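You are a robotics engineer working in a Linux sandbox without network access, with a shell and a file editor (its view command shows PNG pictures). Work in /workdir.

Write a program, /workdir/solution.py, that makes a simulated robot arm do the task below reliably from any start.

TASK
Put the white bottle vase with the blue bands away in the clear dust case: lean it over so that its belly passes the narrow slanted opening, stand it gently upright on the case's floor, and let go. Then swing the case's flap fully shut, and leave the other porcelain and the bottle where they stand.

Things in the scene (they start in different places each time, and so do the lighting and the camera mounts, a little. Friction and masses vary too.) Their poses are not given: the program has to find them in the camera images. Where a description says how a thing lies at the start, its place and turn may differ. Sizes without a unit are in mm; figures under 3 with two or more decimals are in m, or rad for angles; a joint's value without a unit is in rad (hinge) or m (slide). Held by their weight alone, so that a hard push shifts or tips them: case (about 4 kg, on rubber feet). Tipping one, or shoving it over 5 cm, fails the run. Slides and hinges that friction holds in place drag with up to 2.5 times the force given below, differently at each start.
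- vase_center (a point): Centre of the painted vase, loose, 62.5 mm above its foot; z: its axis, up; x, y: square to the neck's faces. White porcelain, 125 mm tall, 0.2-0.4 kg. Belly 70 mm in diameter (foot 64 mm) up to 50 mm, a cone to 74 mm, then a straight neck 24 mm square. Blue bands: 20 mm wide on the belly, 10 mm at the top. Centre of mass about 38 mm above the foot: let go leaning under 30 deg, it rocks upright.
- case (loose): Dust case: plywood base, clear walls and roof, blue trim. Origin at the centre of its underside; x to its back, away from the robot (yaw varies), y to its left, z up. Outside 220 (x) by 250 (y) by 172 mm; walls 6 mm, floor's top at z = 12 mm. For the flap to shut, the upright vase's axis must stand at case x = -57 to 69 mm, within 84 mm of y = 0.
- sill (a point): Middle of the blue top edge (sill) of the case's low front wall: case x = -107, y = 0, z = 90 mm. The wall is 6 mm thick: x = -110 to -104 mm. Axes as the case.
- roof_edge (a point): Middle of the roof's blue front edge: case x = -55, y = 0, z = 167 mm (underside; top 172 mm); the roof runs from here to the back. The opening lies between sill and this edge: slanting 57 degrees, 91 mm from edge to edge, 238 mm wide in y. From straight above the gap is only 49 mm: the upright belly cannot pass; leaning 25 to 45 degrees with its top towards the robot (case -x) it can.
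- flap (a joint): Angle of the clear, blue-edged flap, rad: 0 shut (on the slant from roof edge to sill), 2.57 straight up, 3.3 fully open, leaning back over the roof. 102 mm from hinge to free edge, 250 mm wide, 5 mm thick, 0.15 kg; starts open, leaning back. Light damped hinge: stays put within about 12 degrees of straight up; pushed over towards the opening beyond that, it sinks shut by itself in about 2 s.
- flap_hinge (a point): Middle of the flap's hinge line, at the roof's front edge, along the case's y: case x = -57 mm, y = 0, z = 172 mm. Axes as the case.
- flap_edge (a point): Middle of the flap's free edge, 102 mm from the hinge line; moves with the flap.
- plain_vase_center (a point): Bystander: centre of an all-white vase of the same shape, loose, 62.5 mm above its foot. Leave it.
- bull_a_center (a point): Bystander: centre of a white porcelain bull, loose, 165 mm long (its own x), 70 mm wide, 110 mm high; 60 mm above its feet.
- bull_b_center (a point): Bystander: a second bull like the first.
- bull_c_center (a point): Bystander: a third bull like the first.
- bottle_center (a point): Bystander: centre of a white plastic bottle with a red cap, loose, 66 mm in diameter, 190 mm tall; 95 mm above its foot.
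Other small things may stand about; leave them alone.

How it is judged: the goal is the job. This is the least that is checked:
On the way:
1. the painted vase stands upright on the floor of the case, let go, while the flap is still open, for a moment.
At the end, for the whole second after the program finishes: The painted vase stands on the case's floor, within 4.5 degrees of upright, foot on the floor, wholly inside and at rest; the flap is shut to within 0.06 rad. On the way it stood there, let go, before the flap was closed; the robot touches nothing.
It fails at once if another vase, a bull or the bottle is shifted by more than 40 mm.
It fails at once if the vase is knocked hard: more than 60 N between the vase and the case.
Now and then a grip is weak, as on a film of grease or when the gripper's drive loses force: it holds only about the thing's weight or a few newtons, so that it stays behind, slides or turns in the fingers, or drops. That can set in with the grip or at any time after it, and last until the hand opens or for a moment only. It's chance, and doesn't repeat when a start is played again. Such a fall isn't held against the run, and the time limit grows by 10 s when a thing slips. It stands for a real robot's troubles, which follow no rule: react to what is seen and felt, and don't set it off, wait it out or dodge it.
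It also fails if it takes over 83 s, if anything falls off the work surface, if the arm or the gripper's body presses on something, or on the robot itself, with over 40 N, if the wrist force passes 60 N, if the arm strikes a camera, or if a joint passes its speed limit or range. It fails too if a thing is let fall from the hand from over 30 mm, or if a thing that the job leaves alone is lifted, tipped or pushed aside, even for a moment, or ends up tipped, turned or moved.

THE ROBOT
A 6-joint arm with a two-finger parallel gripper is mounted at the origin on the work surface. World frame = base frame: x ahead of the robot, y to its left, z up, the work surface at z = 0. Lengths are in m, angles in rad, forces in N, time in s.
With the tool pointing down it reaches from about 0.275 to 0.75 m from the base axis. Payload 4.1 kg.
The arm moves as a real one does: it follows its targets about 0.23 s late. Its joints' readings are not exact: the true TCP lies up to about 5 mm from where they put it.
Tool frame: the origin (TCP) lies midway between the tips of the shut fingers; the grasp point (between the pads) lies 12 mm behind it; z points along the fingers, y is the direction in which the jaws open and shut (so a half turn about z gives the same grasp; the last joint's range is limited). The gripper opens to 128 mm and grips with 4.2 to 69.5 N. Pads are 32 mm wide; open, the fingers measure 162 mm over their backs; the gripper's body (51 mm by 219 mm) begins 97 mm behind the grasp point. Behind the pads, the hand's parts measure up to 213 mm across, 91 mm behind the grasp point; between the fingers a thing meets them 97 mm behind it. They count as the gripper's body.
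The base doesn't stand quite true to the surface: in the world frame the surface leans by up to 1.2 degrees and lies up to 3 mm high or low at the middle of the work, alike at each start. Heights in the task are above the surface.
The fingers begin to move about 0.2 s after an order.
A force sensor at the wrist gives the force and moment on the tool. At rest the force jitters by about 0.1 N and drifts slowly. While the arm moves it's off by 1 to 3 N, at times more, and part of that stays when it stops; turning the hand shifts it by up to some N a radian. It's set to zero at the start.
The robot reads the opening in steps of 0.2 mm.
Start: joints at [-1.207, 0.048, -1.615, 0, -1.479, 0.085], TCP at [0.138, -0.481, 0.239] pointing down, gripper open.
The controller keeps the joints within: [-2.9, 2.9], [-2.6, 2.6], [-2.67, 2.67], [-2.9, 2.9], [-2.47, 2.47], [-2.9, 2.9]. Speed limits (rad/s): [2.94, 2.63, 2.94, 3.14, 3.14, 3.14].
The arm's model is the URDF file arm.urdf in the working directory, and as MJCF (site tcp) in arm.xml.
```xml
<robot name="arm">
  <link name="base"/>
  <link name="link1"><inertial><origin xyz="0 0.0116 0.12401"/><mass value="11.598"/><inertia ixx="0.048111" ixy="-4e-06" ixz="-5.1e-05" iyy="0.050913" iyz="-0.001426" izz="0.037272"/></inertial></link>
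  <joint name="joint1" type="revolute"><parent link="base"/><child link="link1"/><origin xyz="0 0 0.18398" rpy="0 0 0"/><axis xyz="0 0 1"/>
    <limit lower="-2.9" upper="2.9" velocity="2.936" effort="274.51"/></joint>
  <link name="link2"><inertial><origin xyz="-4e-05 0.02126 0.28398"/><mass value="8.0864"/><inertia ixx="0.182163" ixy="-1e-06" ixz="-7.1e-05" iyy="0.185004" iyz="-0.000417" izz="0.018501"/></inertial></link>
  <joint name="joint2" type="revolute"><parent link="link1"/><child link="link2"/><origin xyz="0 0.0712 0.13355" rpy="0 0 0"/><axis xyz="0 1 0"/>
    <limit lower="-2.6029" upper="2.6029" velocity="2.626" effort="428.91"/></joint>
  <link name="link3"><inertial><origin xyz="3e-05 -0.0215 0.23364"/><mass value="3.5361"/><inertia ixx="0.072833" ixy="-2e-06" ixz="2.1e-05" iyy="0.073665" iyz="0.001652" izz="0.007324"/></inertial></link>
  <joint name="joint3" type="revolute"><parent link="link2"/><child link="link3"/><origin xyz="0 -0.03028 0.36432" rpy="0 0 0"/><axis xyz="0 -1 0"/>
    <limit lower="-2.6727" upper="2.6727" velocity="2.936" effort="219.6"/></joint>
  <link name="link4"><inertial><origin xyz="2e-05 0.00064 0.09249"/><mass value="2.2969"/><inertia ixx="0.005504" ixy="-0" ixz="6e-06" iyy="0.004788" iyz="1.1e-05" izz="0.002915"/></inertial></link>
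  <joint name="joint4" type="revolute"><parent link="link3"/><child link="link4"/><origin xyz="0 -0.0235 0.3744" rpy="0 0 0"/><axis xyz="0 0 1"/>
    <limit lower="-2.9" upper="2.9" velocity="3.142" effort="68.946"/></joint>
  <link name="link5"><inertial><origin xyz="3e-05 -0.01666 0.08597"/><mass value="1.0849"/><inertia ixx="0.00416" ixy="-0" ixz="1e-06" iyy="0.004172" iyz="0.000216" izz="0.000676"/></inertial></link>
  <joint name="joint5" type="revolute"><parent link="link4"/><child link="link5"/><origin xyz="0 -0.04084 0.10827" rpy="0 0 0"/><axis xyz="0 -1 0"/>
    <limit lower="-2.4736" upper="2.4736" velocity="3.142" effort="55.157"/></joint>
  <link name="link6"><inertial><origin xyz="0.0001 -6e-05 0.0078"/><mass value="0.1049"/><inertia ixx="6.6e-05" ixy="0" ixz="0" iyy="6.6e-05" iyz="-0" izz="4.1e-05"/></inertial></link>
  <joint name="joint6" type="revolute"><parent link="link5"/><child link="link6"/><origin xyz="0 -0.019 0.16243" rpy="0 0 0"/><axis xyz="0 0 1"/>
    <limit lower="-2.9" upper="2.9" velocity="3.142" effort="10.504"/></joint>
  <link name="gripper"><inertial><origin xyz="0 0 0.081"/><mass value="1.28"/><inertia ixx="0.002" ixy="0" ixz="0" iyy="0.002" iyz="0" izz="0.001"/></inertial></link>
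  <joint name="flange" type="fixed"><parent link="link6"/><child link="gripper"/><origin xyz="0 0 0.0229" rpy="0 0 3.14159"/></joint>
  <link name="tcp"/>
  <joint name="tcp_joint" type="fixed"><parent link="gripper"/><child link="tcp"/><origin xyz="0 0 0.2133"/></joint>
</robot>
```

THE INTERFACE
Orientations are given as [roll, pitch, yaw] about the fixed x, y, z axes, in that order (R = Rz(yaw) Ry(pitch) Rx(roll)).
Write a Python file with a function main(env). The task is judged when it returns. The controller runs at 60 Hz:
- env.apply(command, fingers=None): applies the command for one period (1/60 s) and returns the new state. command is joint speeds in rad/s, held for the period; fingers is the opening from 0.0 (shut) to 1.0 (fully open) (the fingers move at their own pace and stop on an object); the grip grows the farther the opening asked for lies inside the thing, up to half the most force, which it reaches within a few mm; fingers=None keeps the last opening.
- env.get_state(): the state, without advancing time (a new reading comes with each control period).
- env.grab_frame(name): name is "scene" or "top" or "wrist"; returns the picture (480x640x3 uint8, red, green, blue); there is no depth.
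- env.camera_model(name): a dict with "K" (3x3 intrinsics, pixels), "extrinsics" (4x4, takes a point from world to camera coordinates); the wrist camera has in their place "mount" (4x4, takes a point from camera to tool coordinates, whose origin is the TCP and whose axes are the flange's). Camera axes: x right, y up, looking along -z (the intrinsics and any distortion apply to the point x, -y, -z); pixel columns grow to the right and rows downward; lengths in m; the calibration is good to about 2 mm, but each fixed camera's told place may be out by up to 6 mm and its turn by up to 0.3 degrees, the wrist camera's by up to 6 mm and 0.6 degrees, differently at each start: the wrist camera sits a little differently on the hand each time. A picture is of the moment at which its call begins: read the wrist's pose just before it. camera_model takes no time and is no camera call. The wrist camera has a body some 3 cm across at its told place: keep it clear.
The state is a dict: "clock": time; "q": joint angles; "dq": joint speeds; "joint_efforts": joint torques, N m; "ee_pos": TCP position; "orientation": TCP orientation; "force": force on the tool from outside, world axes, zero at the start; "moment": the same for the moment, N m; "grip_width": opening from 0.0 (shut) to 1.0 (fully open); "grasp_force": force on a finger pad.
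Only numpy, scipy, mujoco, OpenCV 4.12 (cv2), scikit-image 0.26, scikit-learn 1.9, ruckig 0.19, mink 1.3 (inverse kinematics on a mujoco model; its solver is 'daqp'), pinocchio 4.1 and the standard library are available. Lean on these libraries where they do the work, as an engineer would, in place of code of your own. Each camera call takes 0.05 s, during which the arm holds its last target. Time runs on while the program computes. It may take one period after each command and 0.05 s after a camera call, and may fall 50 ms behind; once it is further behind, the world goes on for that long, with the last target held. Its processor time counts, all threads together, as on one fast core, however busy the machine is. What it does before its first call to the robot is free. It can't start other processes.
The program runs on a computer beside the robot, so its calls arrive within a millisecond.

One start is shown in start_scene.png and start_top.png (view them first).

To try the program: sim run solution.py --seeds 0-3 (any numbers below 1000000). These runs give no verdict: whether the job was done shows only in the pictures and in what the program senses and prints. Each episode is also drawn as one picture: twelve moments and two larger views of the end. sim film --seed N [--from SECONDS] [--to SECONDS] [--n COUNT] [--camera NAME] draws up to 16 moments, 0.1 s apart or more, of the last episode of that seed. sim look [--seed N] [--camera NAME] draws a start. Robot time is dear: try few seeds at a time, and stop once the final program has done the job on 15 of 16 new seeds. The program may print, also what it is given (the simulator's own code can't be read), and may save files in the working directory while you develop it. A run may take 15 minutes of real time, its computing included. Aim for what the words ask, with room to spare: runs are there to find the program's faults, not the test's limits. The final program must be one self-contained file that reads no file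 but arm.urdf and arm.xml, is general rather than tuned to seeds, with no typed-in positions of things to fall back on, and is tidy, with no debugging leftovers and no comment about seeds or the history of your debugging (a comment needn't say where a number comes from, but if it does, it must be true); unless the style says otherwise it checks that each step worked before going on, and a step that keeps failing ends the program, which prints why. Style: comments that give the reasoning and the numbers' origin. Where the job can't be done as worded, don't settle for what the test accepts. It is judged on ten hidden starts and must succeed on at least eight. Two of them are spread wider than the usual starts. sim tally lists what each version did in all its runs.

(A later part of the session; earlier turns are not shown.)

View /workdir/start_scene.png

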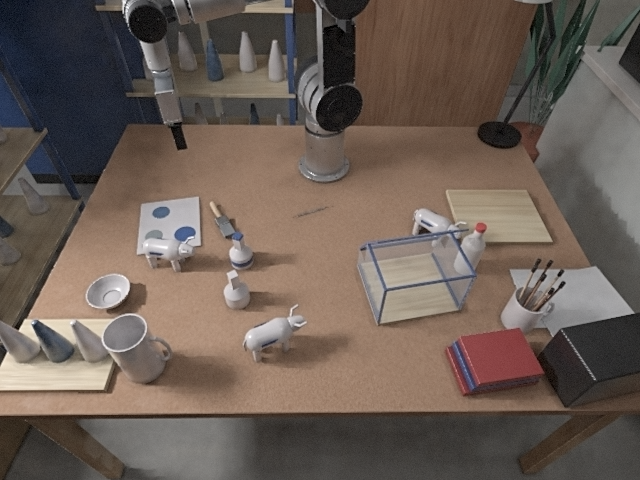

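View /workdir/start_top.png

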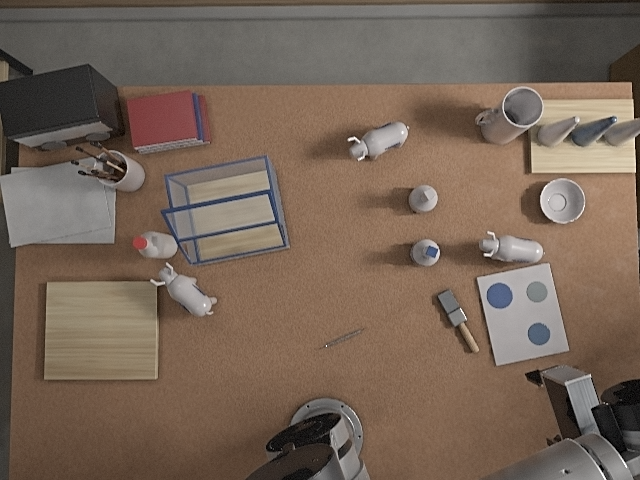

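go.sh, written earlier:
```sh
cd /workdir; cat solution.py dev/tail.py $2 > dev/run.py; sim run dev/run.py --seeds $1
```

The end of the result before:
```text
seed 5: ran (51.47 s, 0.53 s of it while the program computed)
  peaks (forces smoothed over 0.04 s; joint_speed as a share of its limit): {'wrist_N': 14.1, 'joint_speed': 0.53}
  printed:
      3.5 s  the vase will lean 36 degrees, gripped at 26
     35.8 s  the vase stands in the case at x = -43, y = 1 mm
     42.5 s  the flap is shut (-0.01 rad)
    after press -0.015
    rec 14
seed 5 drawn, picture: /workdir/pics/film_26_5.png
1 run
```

```bash
cd /workdir && sim run solution.py --seeds 100-103
```

```text
seed 100: ran (35.3 s, 0.07 s of it while the program computed)
  peaks (forces smoothed over 0.04 s; joint_speed as a share of its limit): {'wrist_N': 8.53, 'joint_speed': 0.51}
  printed:
      3.4 s  the vase will lean 36 degrees, gripped at 26
     26.9 s  the vase stands in the case at x = -47, y = 1 mm
     33.5 s  the flap is shut (-0.01 rad)
seed 101: ran (36.17 s, 0.2 s of it while the program computed)
  peaks (forces smoothed over 0.04 s; joint_speed as a share of its limit): {'wrist_N': 7.79, 'joint_speed': 0.54}
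  printed:
      3.1 s  the vase will lean 36 degrees, gripped at 26
     27.3 s  the vase stands in the case at x = -48, y = -49 mm
     34.3 s  the flap is shut (0.00 rad)
seed 102: ran (35.9 s, 0.32 s of it while the program computed)
  peaks (forces smoothed over 0.04 s; joint_speed as a share of its limit): {'wrist_N': 7.58, 'joint_speed': 0.59}
  printed:
      3.0 s  the vase will lean 36 degrees, gripped at 26
     27.1 s  the vase stands in the case at x = -48, y = 45 mm
     34.0 s  the flap is shut (-0.01 rad)
seed 103: ran (37.24 s, 0.26 s of it while the program computed)
  peaks (forces smoothed over 0.04 s; joint_speed as a share of its limit): {'wrist_N': 7.92, 'joint_speed': 0.59}
  printed:
      3.2 s  the vase will lean 34 degrees, gripped at 23
     28.3 s  the vase stands in the case at x = -51, y = -48 mm
     35.4 s  the flap is shut (-0.01 rad)
seed 100 drawn, picture: /workdir/pics/film_30_100.png
seed 101 drawn, picture: /workdir/pics/film_30_101.png
seed 102 drawn, picture: /workdir/pics/film_30_102.png
seed 103 drawn, picture: /workdir/pics/film_30_103.png
4 run
```

View /workdir/pics/film_30_100.png

View /workdir/pics/film_30_101.png

View /workdir/pics/film_30_102.png

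View /workdir/pics/film_30_103.png

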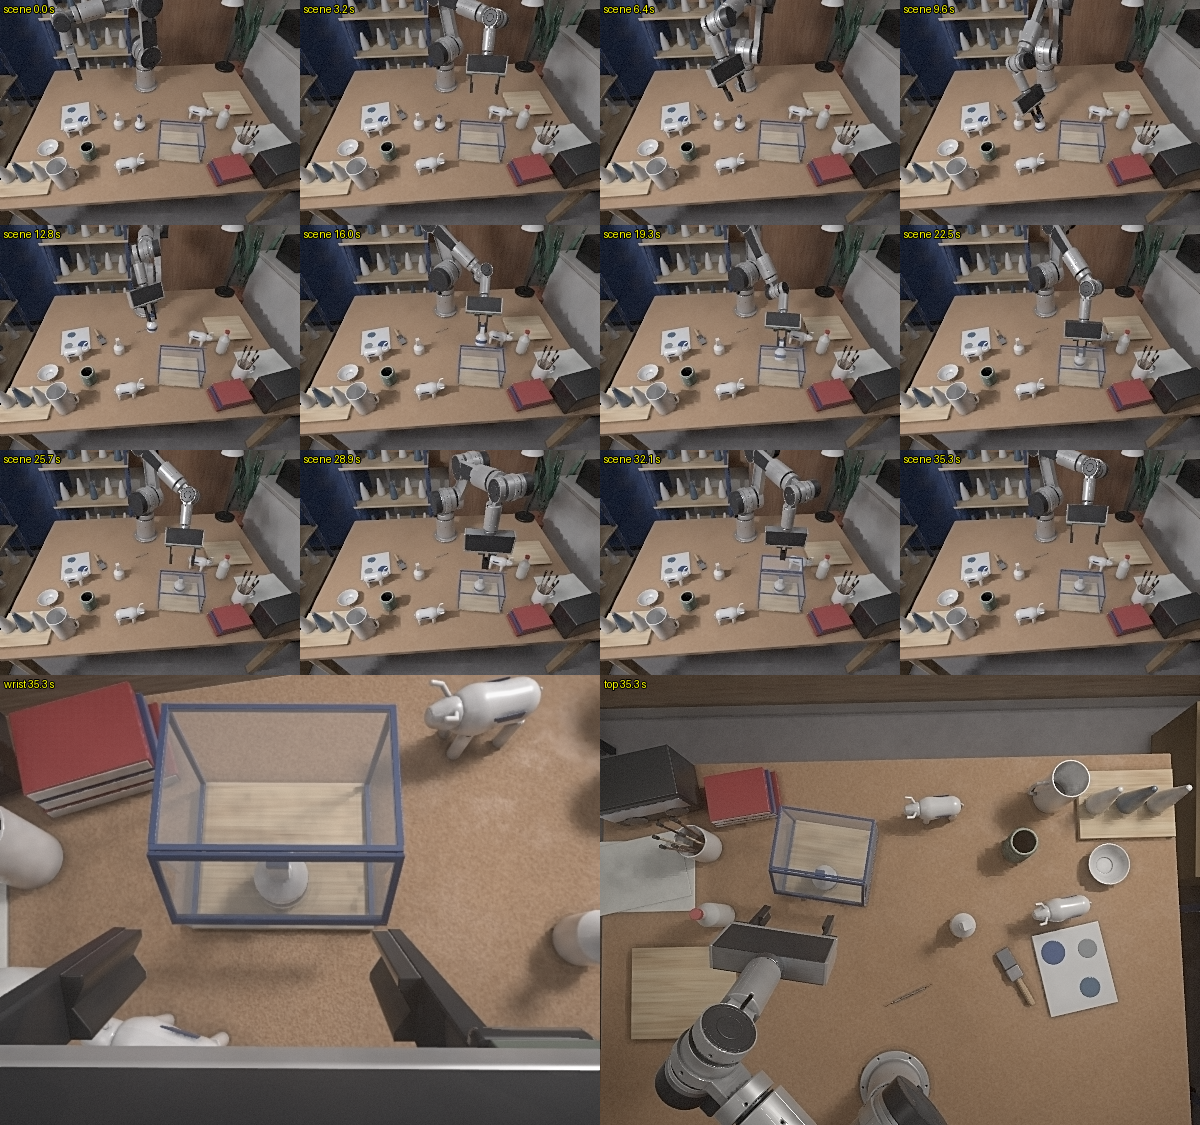

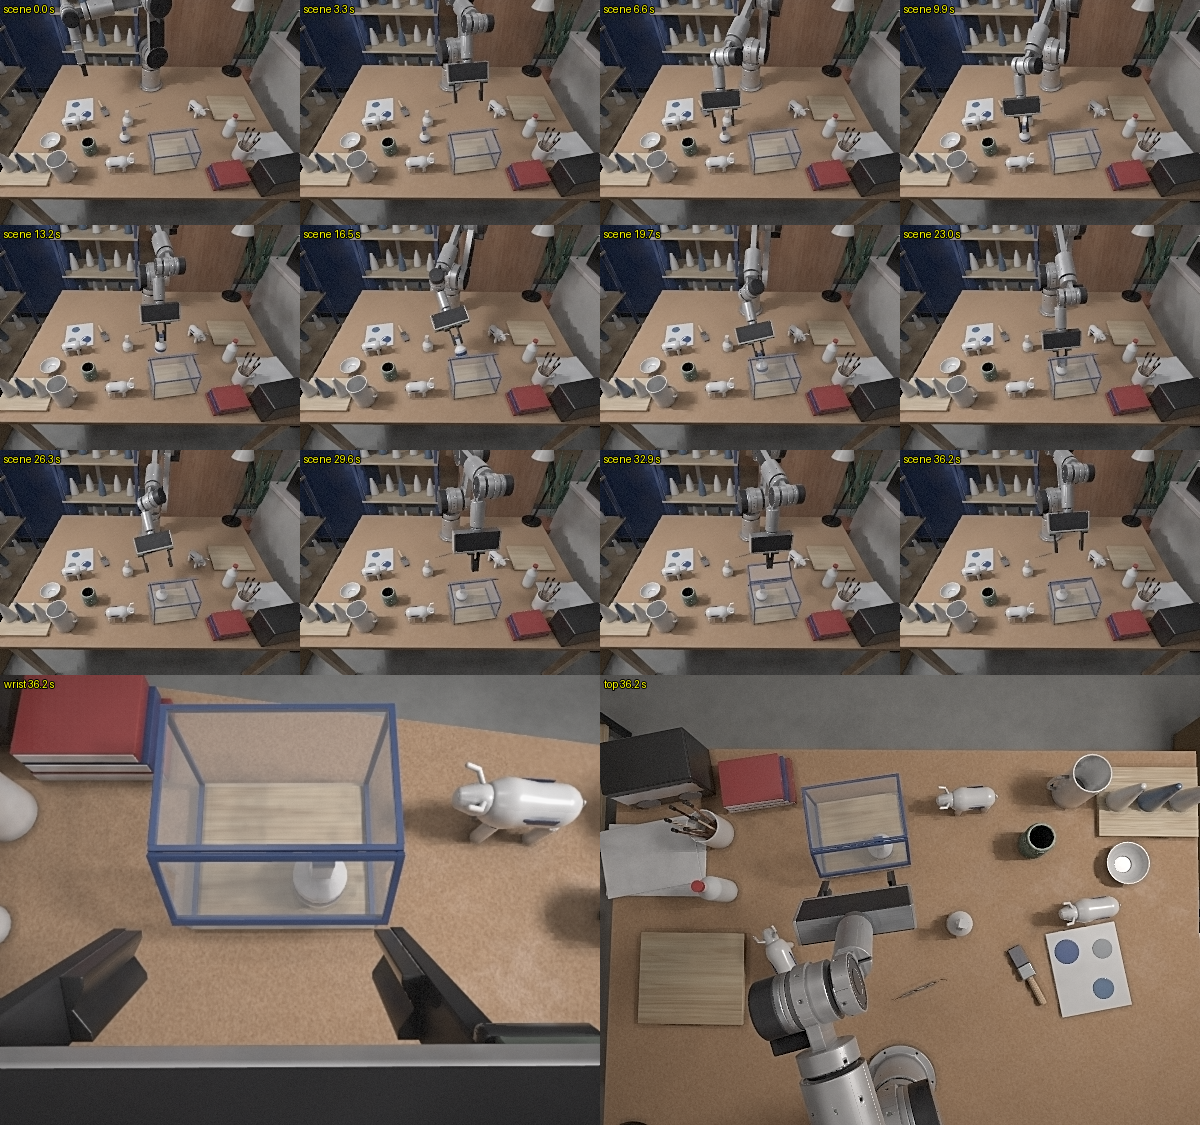

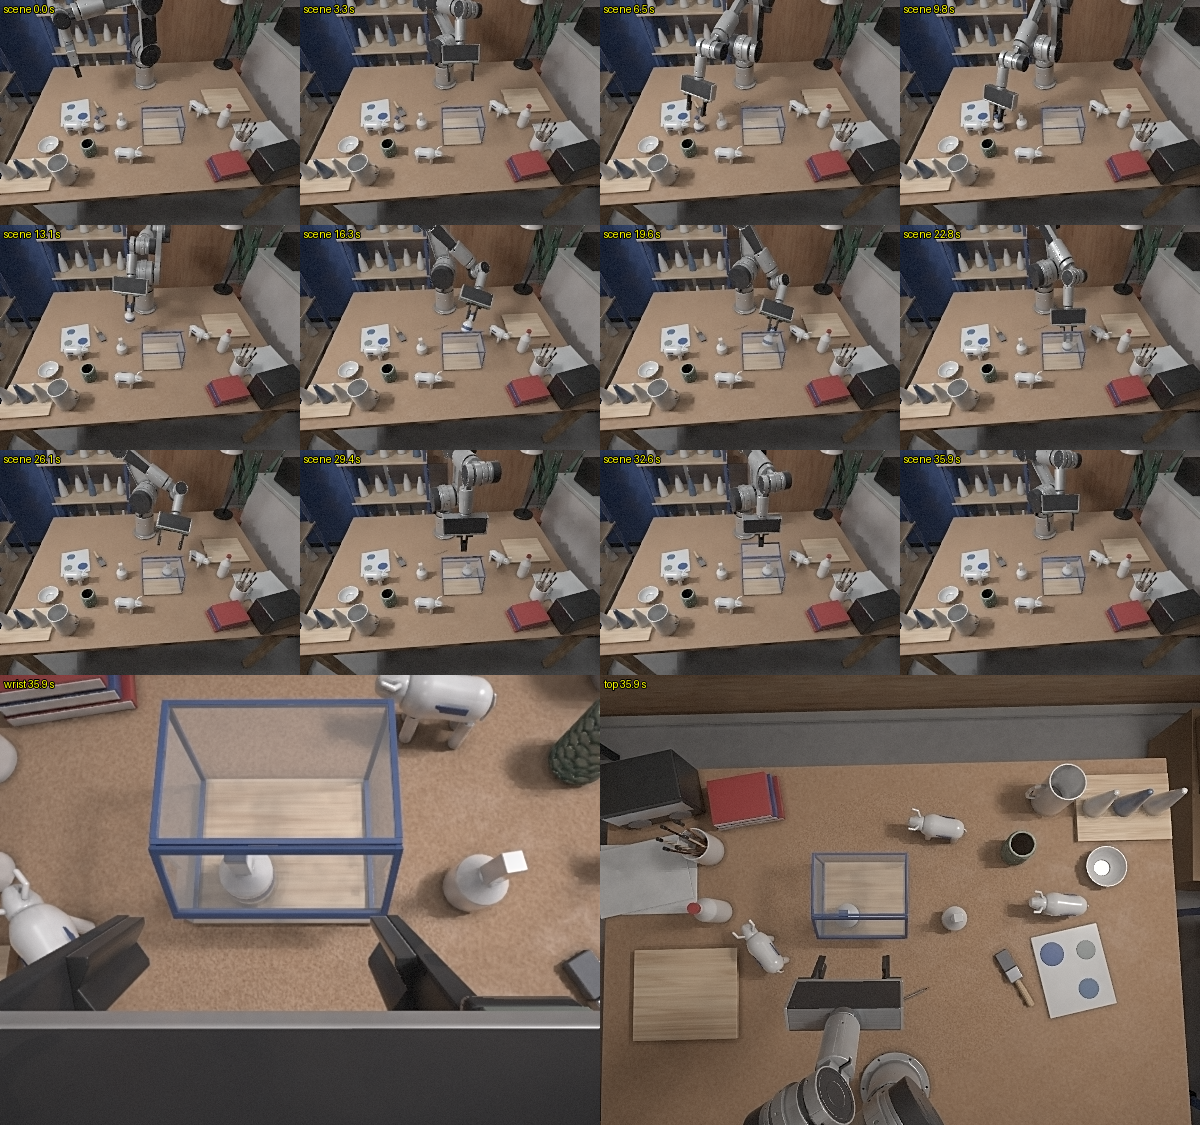

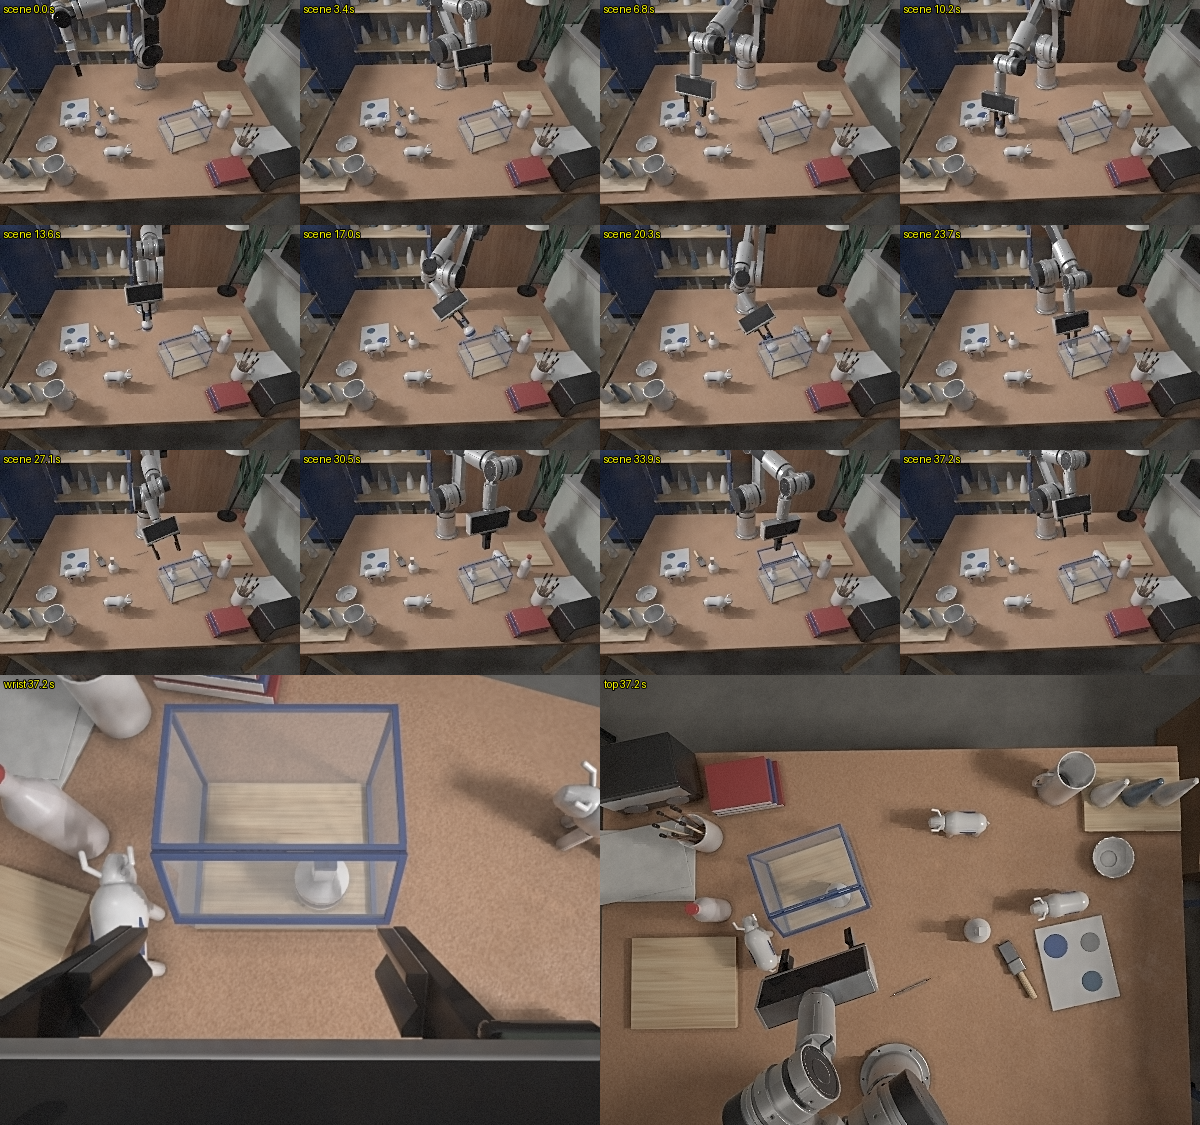

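```bash
cd /workdir && sim run solution.py --seeds 104-107
```

```text
seed 104: ran (35.99 s, 0.12 s of it while the program computed)
  peaks (forces smoothed over 0.04 s; joint_speed as a share of its limit): {'wrist_N': 8.05, 'joint_speed': 0.59}
  printed:
      3.0 s  the vase will lean 36 degrees, gripped at 26
     27.4 s  the vase stands in the case at x = -48, y = 45 mm
     34.1 s  the flap is shut (-0.01 rad)
seed 105: ran (35.6 s, 0.13 s of it while the program computed)
  peaks (forces smoothed over 0.04 s; joint_speed as a share of its limit): {'wrist_N': 8.16, 'joint_speed': 0.58}
  printed:
      3.2 s  the vase will lean 36 degrees, gripped at 26
     26.6 s  the vase stands in the case at x = -49, y = 46 mm
     33.8 s  the flap is shut (-0.01 rad)
seed 106: ran (37.78 s, 0.22 s of it while the program computed)
  peaks (forces smoothed over 0.04 s; joint_speed as a share of its limit): {'wrist_N': 6.4, 'joint_speed': 0.58}
  printed:
      3.2 s  the vase will lean 36 degrees, gripped at 26
     28.9 s  the vase stands in the case at x = -47, y = 46 mm
     35.9 s  the flap is shut (0.00 rad)
seed 107: ran (36.25 s, 0.18 s of it while the program computed)
  peaks (forces smoothed over 0.04 s; joint_speed as a share of its limit): {'wrist_N': 8.43, 'joint_speed': 0.59}
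  printed:
      2.9 s  the vase will lean 36 degrees, gripped at 26
     27.3 s  the vase stands in the case at x = -47, y = -48 mm
     34.4 s  the flap is shut (-0.01 rad)
seed 104 drawn, picture: /workdir/pics/film_34_104.png
seed 105 drawn, picture: /workdir/pics/film_34_105.png
seed 106 drawn, picture: /workdir/pics/film_34_106.png
seed 107 drawn, picture: /workdir/pics/film_34_107.png
4 run
```

View /workdir/pics/film_34_104.png

View /workdir/pics/film_34_105.png

View /workdir/pics/film_34_106.png

View /workdir/pics/film_34_107.png

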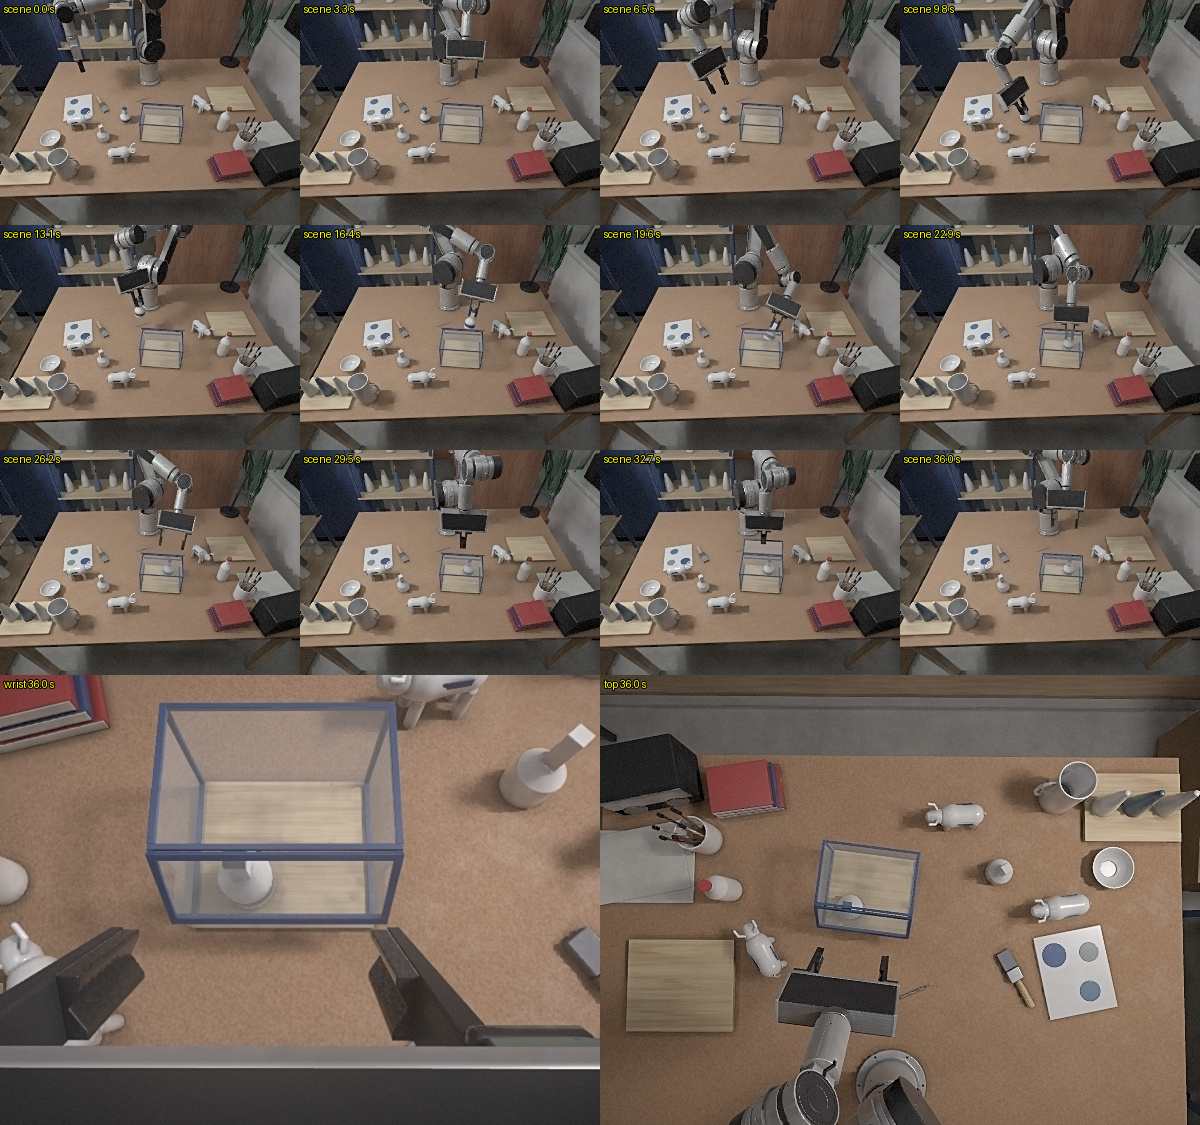

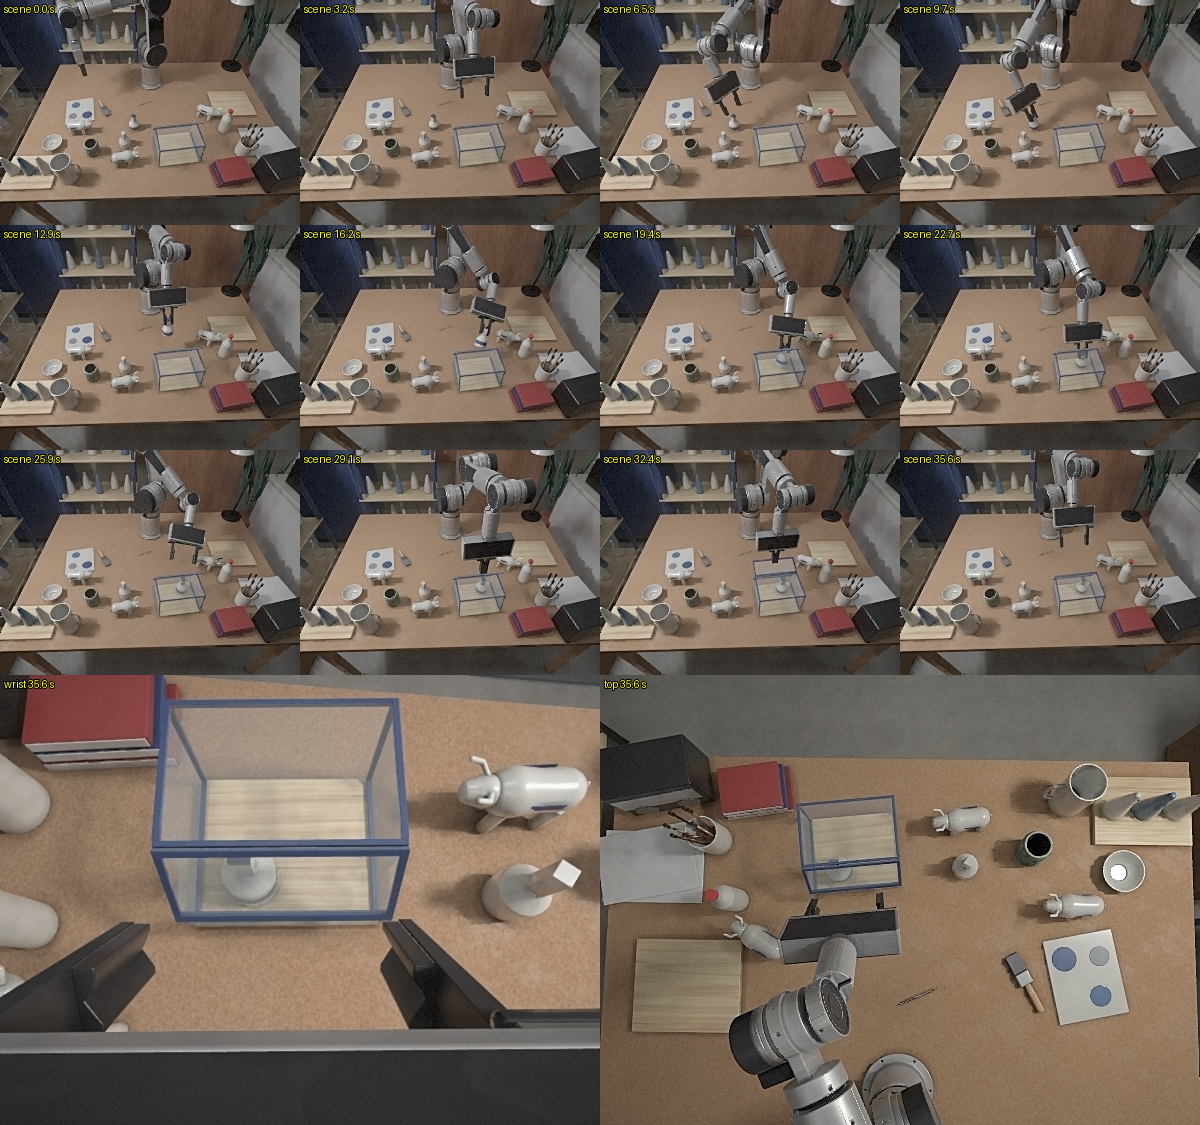

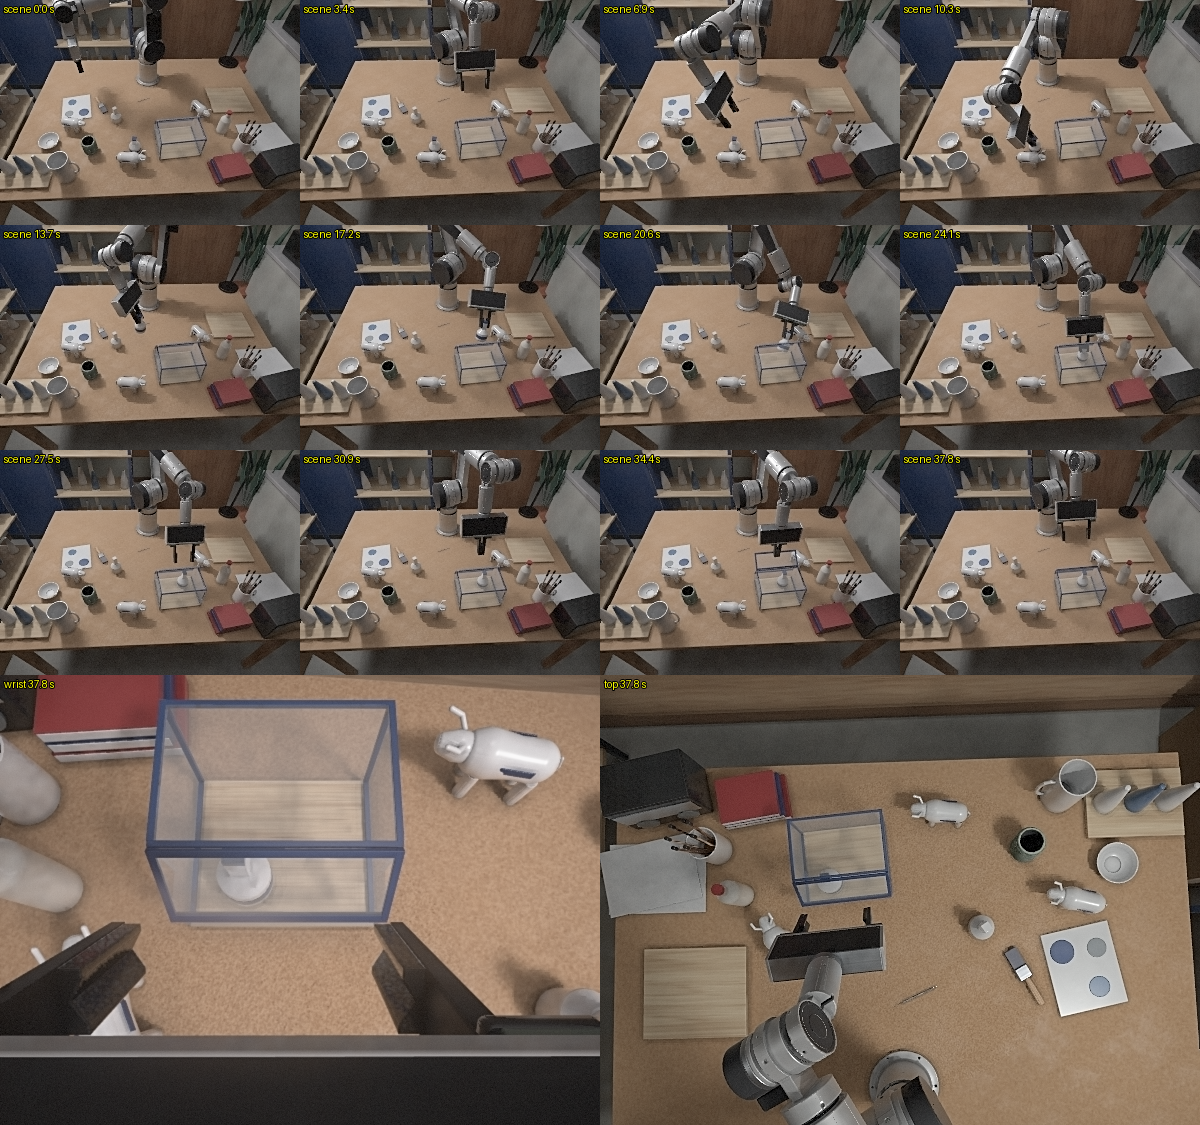

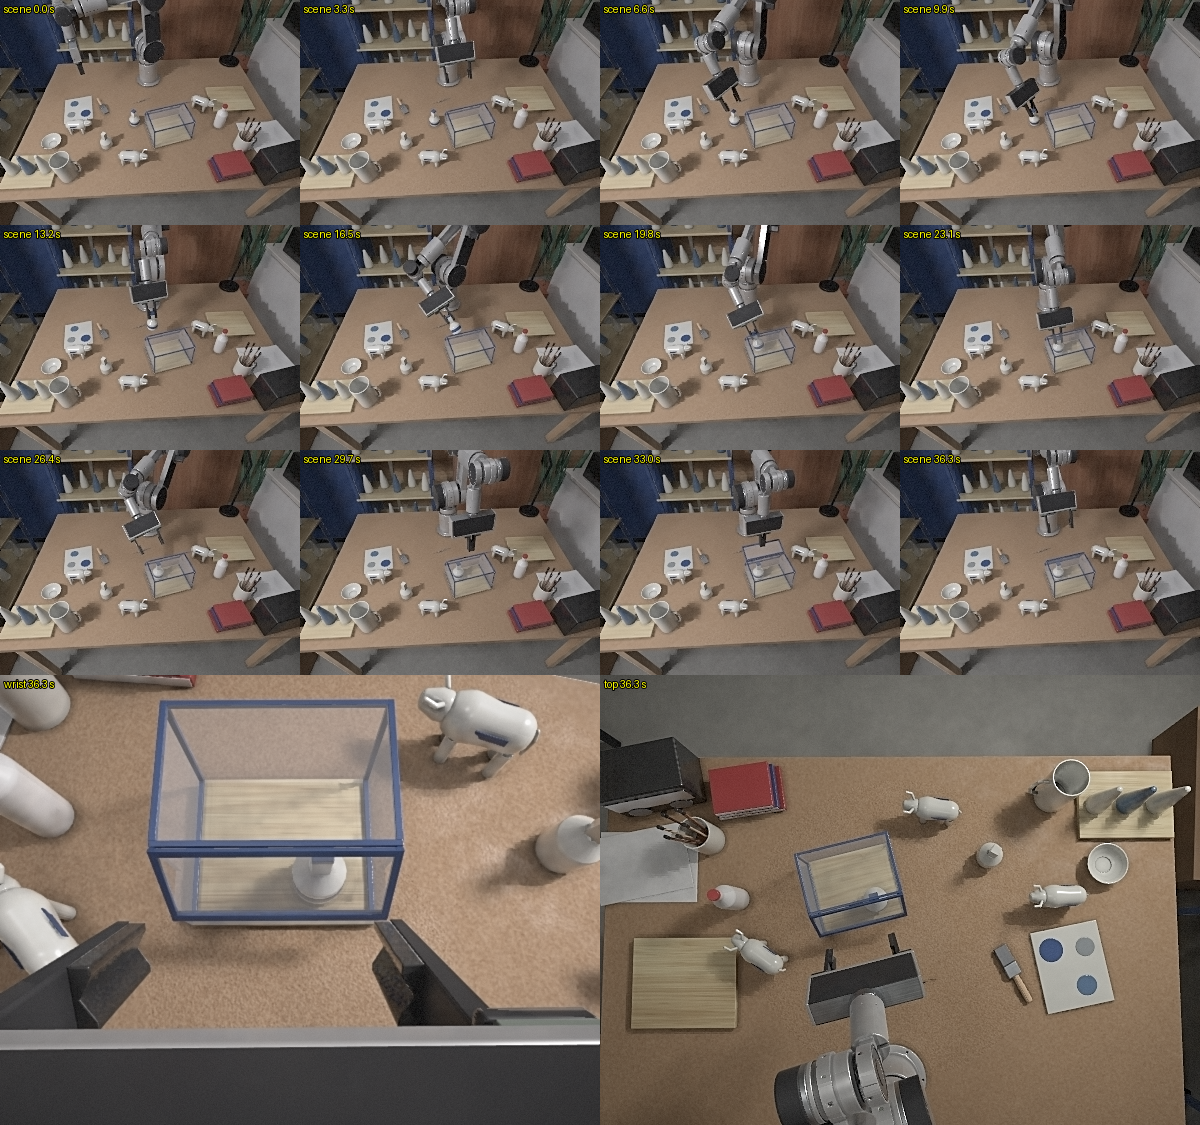

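```bash
cd /workdir && cat dev/inj.py dev/inj.txt dev/tail.py
```

```text

# ---- dev fault injection: open the fingers a little at a chosen phase
_PLAN=eval(open('/workdir/dev/inj.txt').read())
_J=[None];_init=Job.__init__
def _i(s,env): _init(s,env);_J[0]=s
Job.__init__=_i
_ap=_Rec.apply
def _apply(s,c,f=None):
    j=_J[0]
    if s.loose is None and j is not None and j.held is not None and _PLAN['when'](*j.local(j.vase_now()),np.degrees(np.arccos(min(1,j.vase_now()[2,2])))):
        s.loose=int(_PLAN['dur']*60);print('INJECT',j.local(j.vase_now()).round(),round(j.arm.state['clock'],1))
    if s.loose:
        s.loose-=1;f=_PLAN['w']/128 if s.loose else (0.0 if j.held is not None else f)
    return _ap(s,c,f)
_Rec.apply=_apply
dict(when=lambda x,y,z,l:z>130 and x<-185 and y>-330,dur=.5,w=28)

# ---- dev recorder
import pickle as _p, glob as _g, traceback as _tb, time as _t
_main=main
class _Rec:
    def __init__(s,env): s.e=env; s.frames=[]; s.log=[]; s.loose=None
    def get_state(s): return s.e.get_state()
    def camera_model(s,n): return s.e.camera_model(n)
    def apply(s,c,f=None):
        st=s.e.apply(c,f); s.log.append(st); return st
    def grab_frame(s,n):
        st=s.e.get_state(); im=s.e.grab_frame(n); s.frames.append((n,s.e.camera_model(n),st,im)); return im
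_fits=[]
def _wrap(name):
    f=globals()[name]
    def g(*a,**k):
        t=_t.process_time()
        r=f(*a,**k); _fits.append((name,len(_R.frames)-1,r,_t.process_time()-t,_met[0])); return r
    globals()[name]=g
_met=[None];_fo=fit_outlines
def fit_outlines(*a):
    r=_fo(*a);_met[0]=r[1];return r
for _n in ('calibrate_mount','fit_case','fit_standing_vase','fit_held_vase','find_case','find_flap'): _wrap(_n)
def main(env):
    global _R
    _R=_Rec(env); _fits.clear()
    try: _main(_R)
    except Exception: print(_tb.format_exc()[-900:])
    n=len(_g.glob('/workdir/data/r_*')); _p.dump(dict(frames=_R.frames,log=_R.log,fits=_fits),open(f'/workdir/data/r_{n}.pkl','wb')); print('rec',n)
```

```bash
cd /workdir && python - <<'EOF'
import pickle,numpy as np
d=pickle.load(open('data/r_14.pkl','rb'))
for s in d['log'][::45]:
    if s['grasp_force']>1: print(round(s['clock'],1),round(s['grip_width']*128,2),round(s['grasp_force'],1))
EOF
```

```text
9.5 23.8 34.7
10.5 23.8 34.7
11.4 23.8 34.7
12.3 23.8 34.7
13.3 23.8 34.7
14.2 23.8 34.7
15.1 23.8 34.7
16.0 23.8 34.7
16.9 23.8 34.7
17.8 23.8 34.7
18.8 23.8 34.7
19.7 23.8 34.7
20.6 23.8 34.7
21.3 23.8 34.7
22.1 23.8 34.7
22.8 23.8 34.7
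23.6 23.8 34.7
30.5 23.8 34.7
31.2 23.8 34.7
32.0 23.8 34.7
32.7 23.8 34.7
```

```bash
cd /workdir && sed -i 's/^    if s.loose:$/    if s.loose and f: s.loose=0\n    if s.loose:/' dev/inj.py && echo 'dict(when=lambda x,y,z,l:l>18 and x>-150,dur=30,w=23.4)' > dev/inj.txt && bash dev/go.sh 7 dev/inj.py
```

```text
seed 7: stopped at 59.17 s: the program stopped with an error, or used up its computing time (59.17 s, 0.48 s of it while the program computed)
  peaks (forces smoothed over 0.04 s; joint_speed as a share of its limit): {'wrist_N': 9.44, 'joint_speed': 0.51}
  printed:
    Traceback (most recent call last):
      File "/workdir/dev/run.py", line 1272, in main
        n=len(_g.glob('/workdir/data/r_*')); _p.dump(dict(frames=_R.frames,log=_R.log,fits=_fits),open(f'/workdir/data/r_{n}.pkl','wb')); print('rec',n)
                                             ~~~~~~~^^^^^^^^^^^^^^^^^^^^^^^^^^^^^^^^^^^^^^^^^^^^^^^^^^^^^^^^^^^^^^^^^^^^^^^^^^^^^^^^^^^^
    OSError: [Errno 27] File too large
      3.2 s  the vase will lean 36 degrees, gripped at 26
    INJECT [-119.   42.  127.] 15.8
     16.2 s  the vase slipped
     28.2 s  the vase slipped
     51.9 s  the vase stands in the case at x = -49, y = 46 mm
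     58.6 s  the flap is shut (-0.01 rad)
seed 7 drawn, picture: /workdir/pics/film_35_7.png
1 run
```

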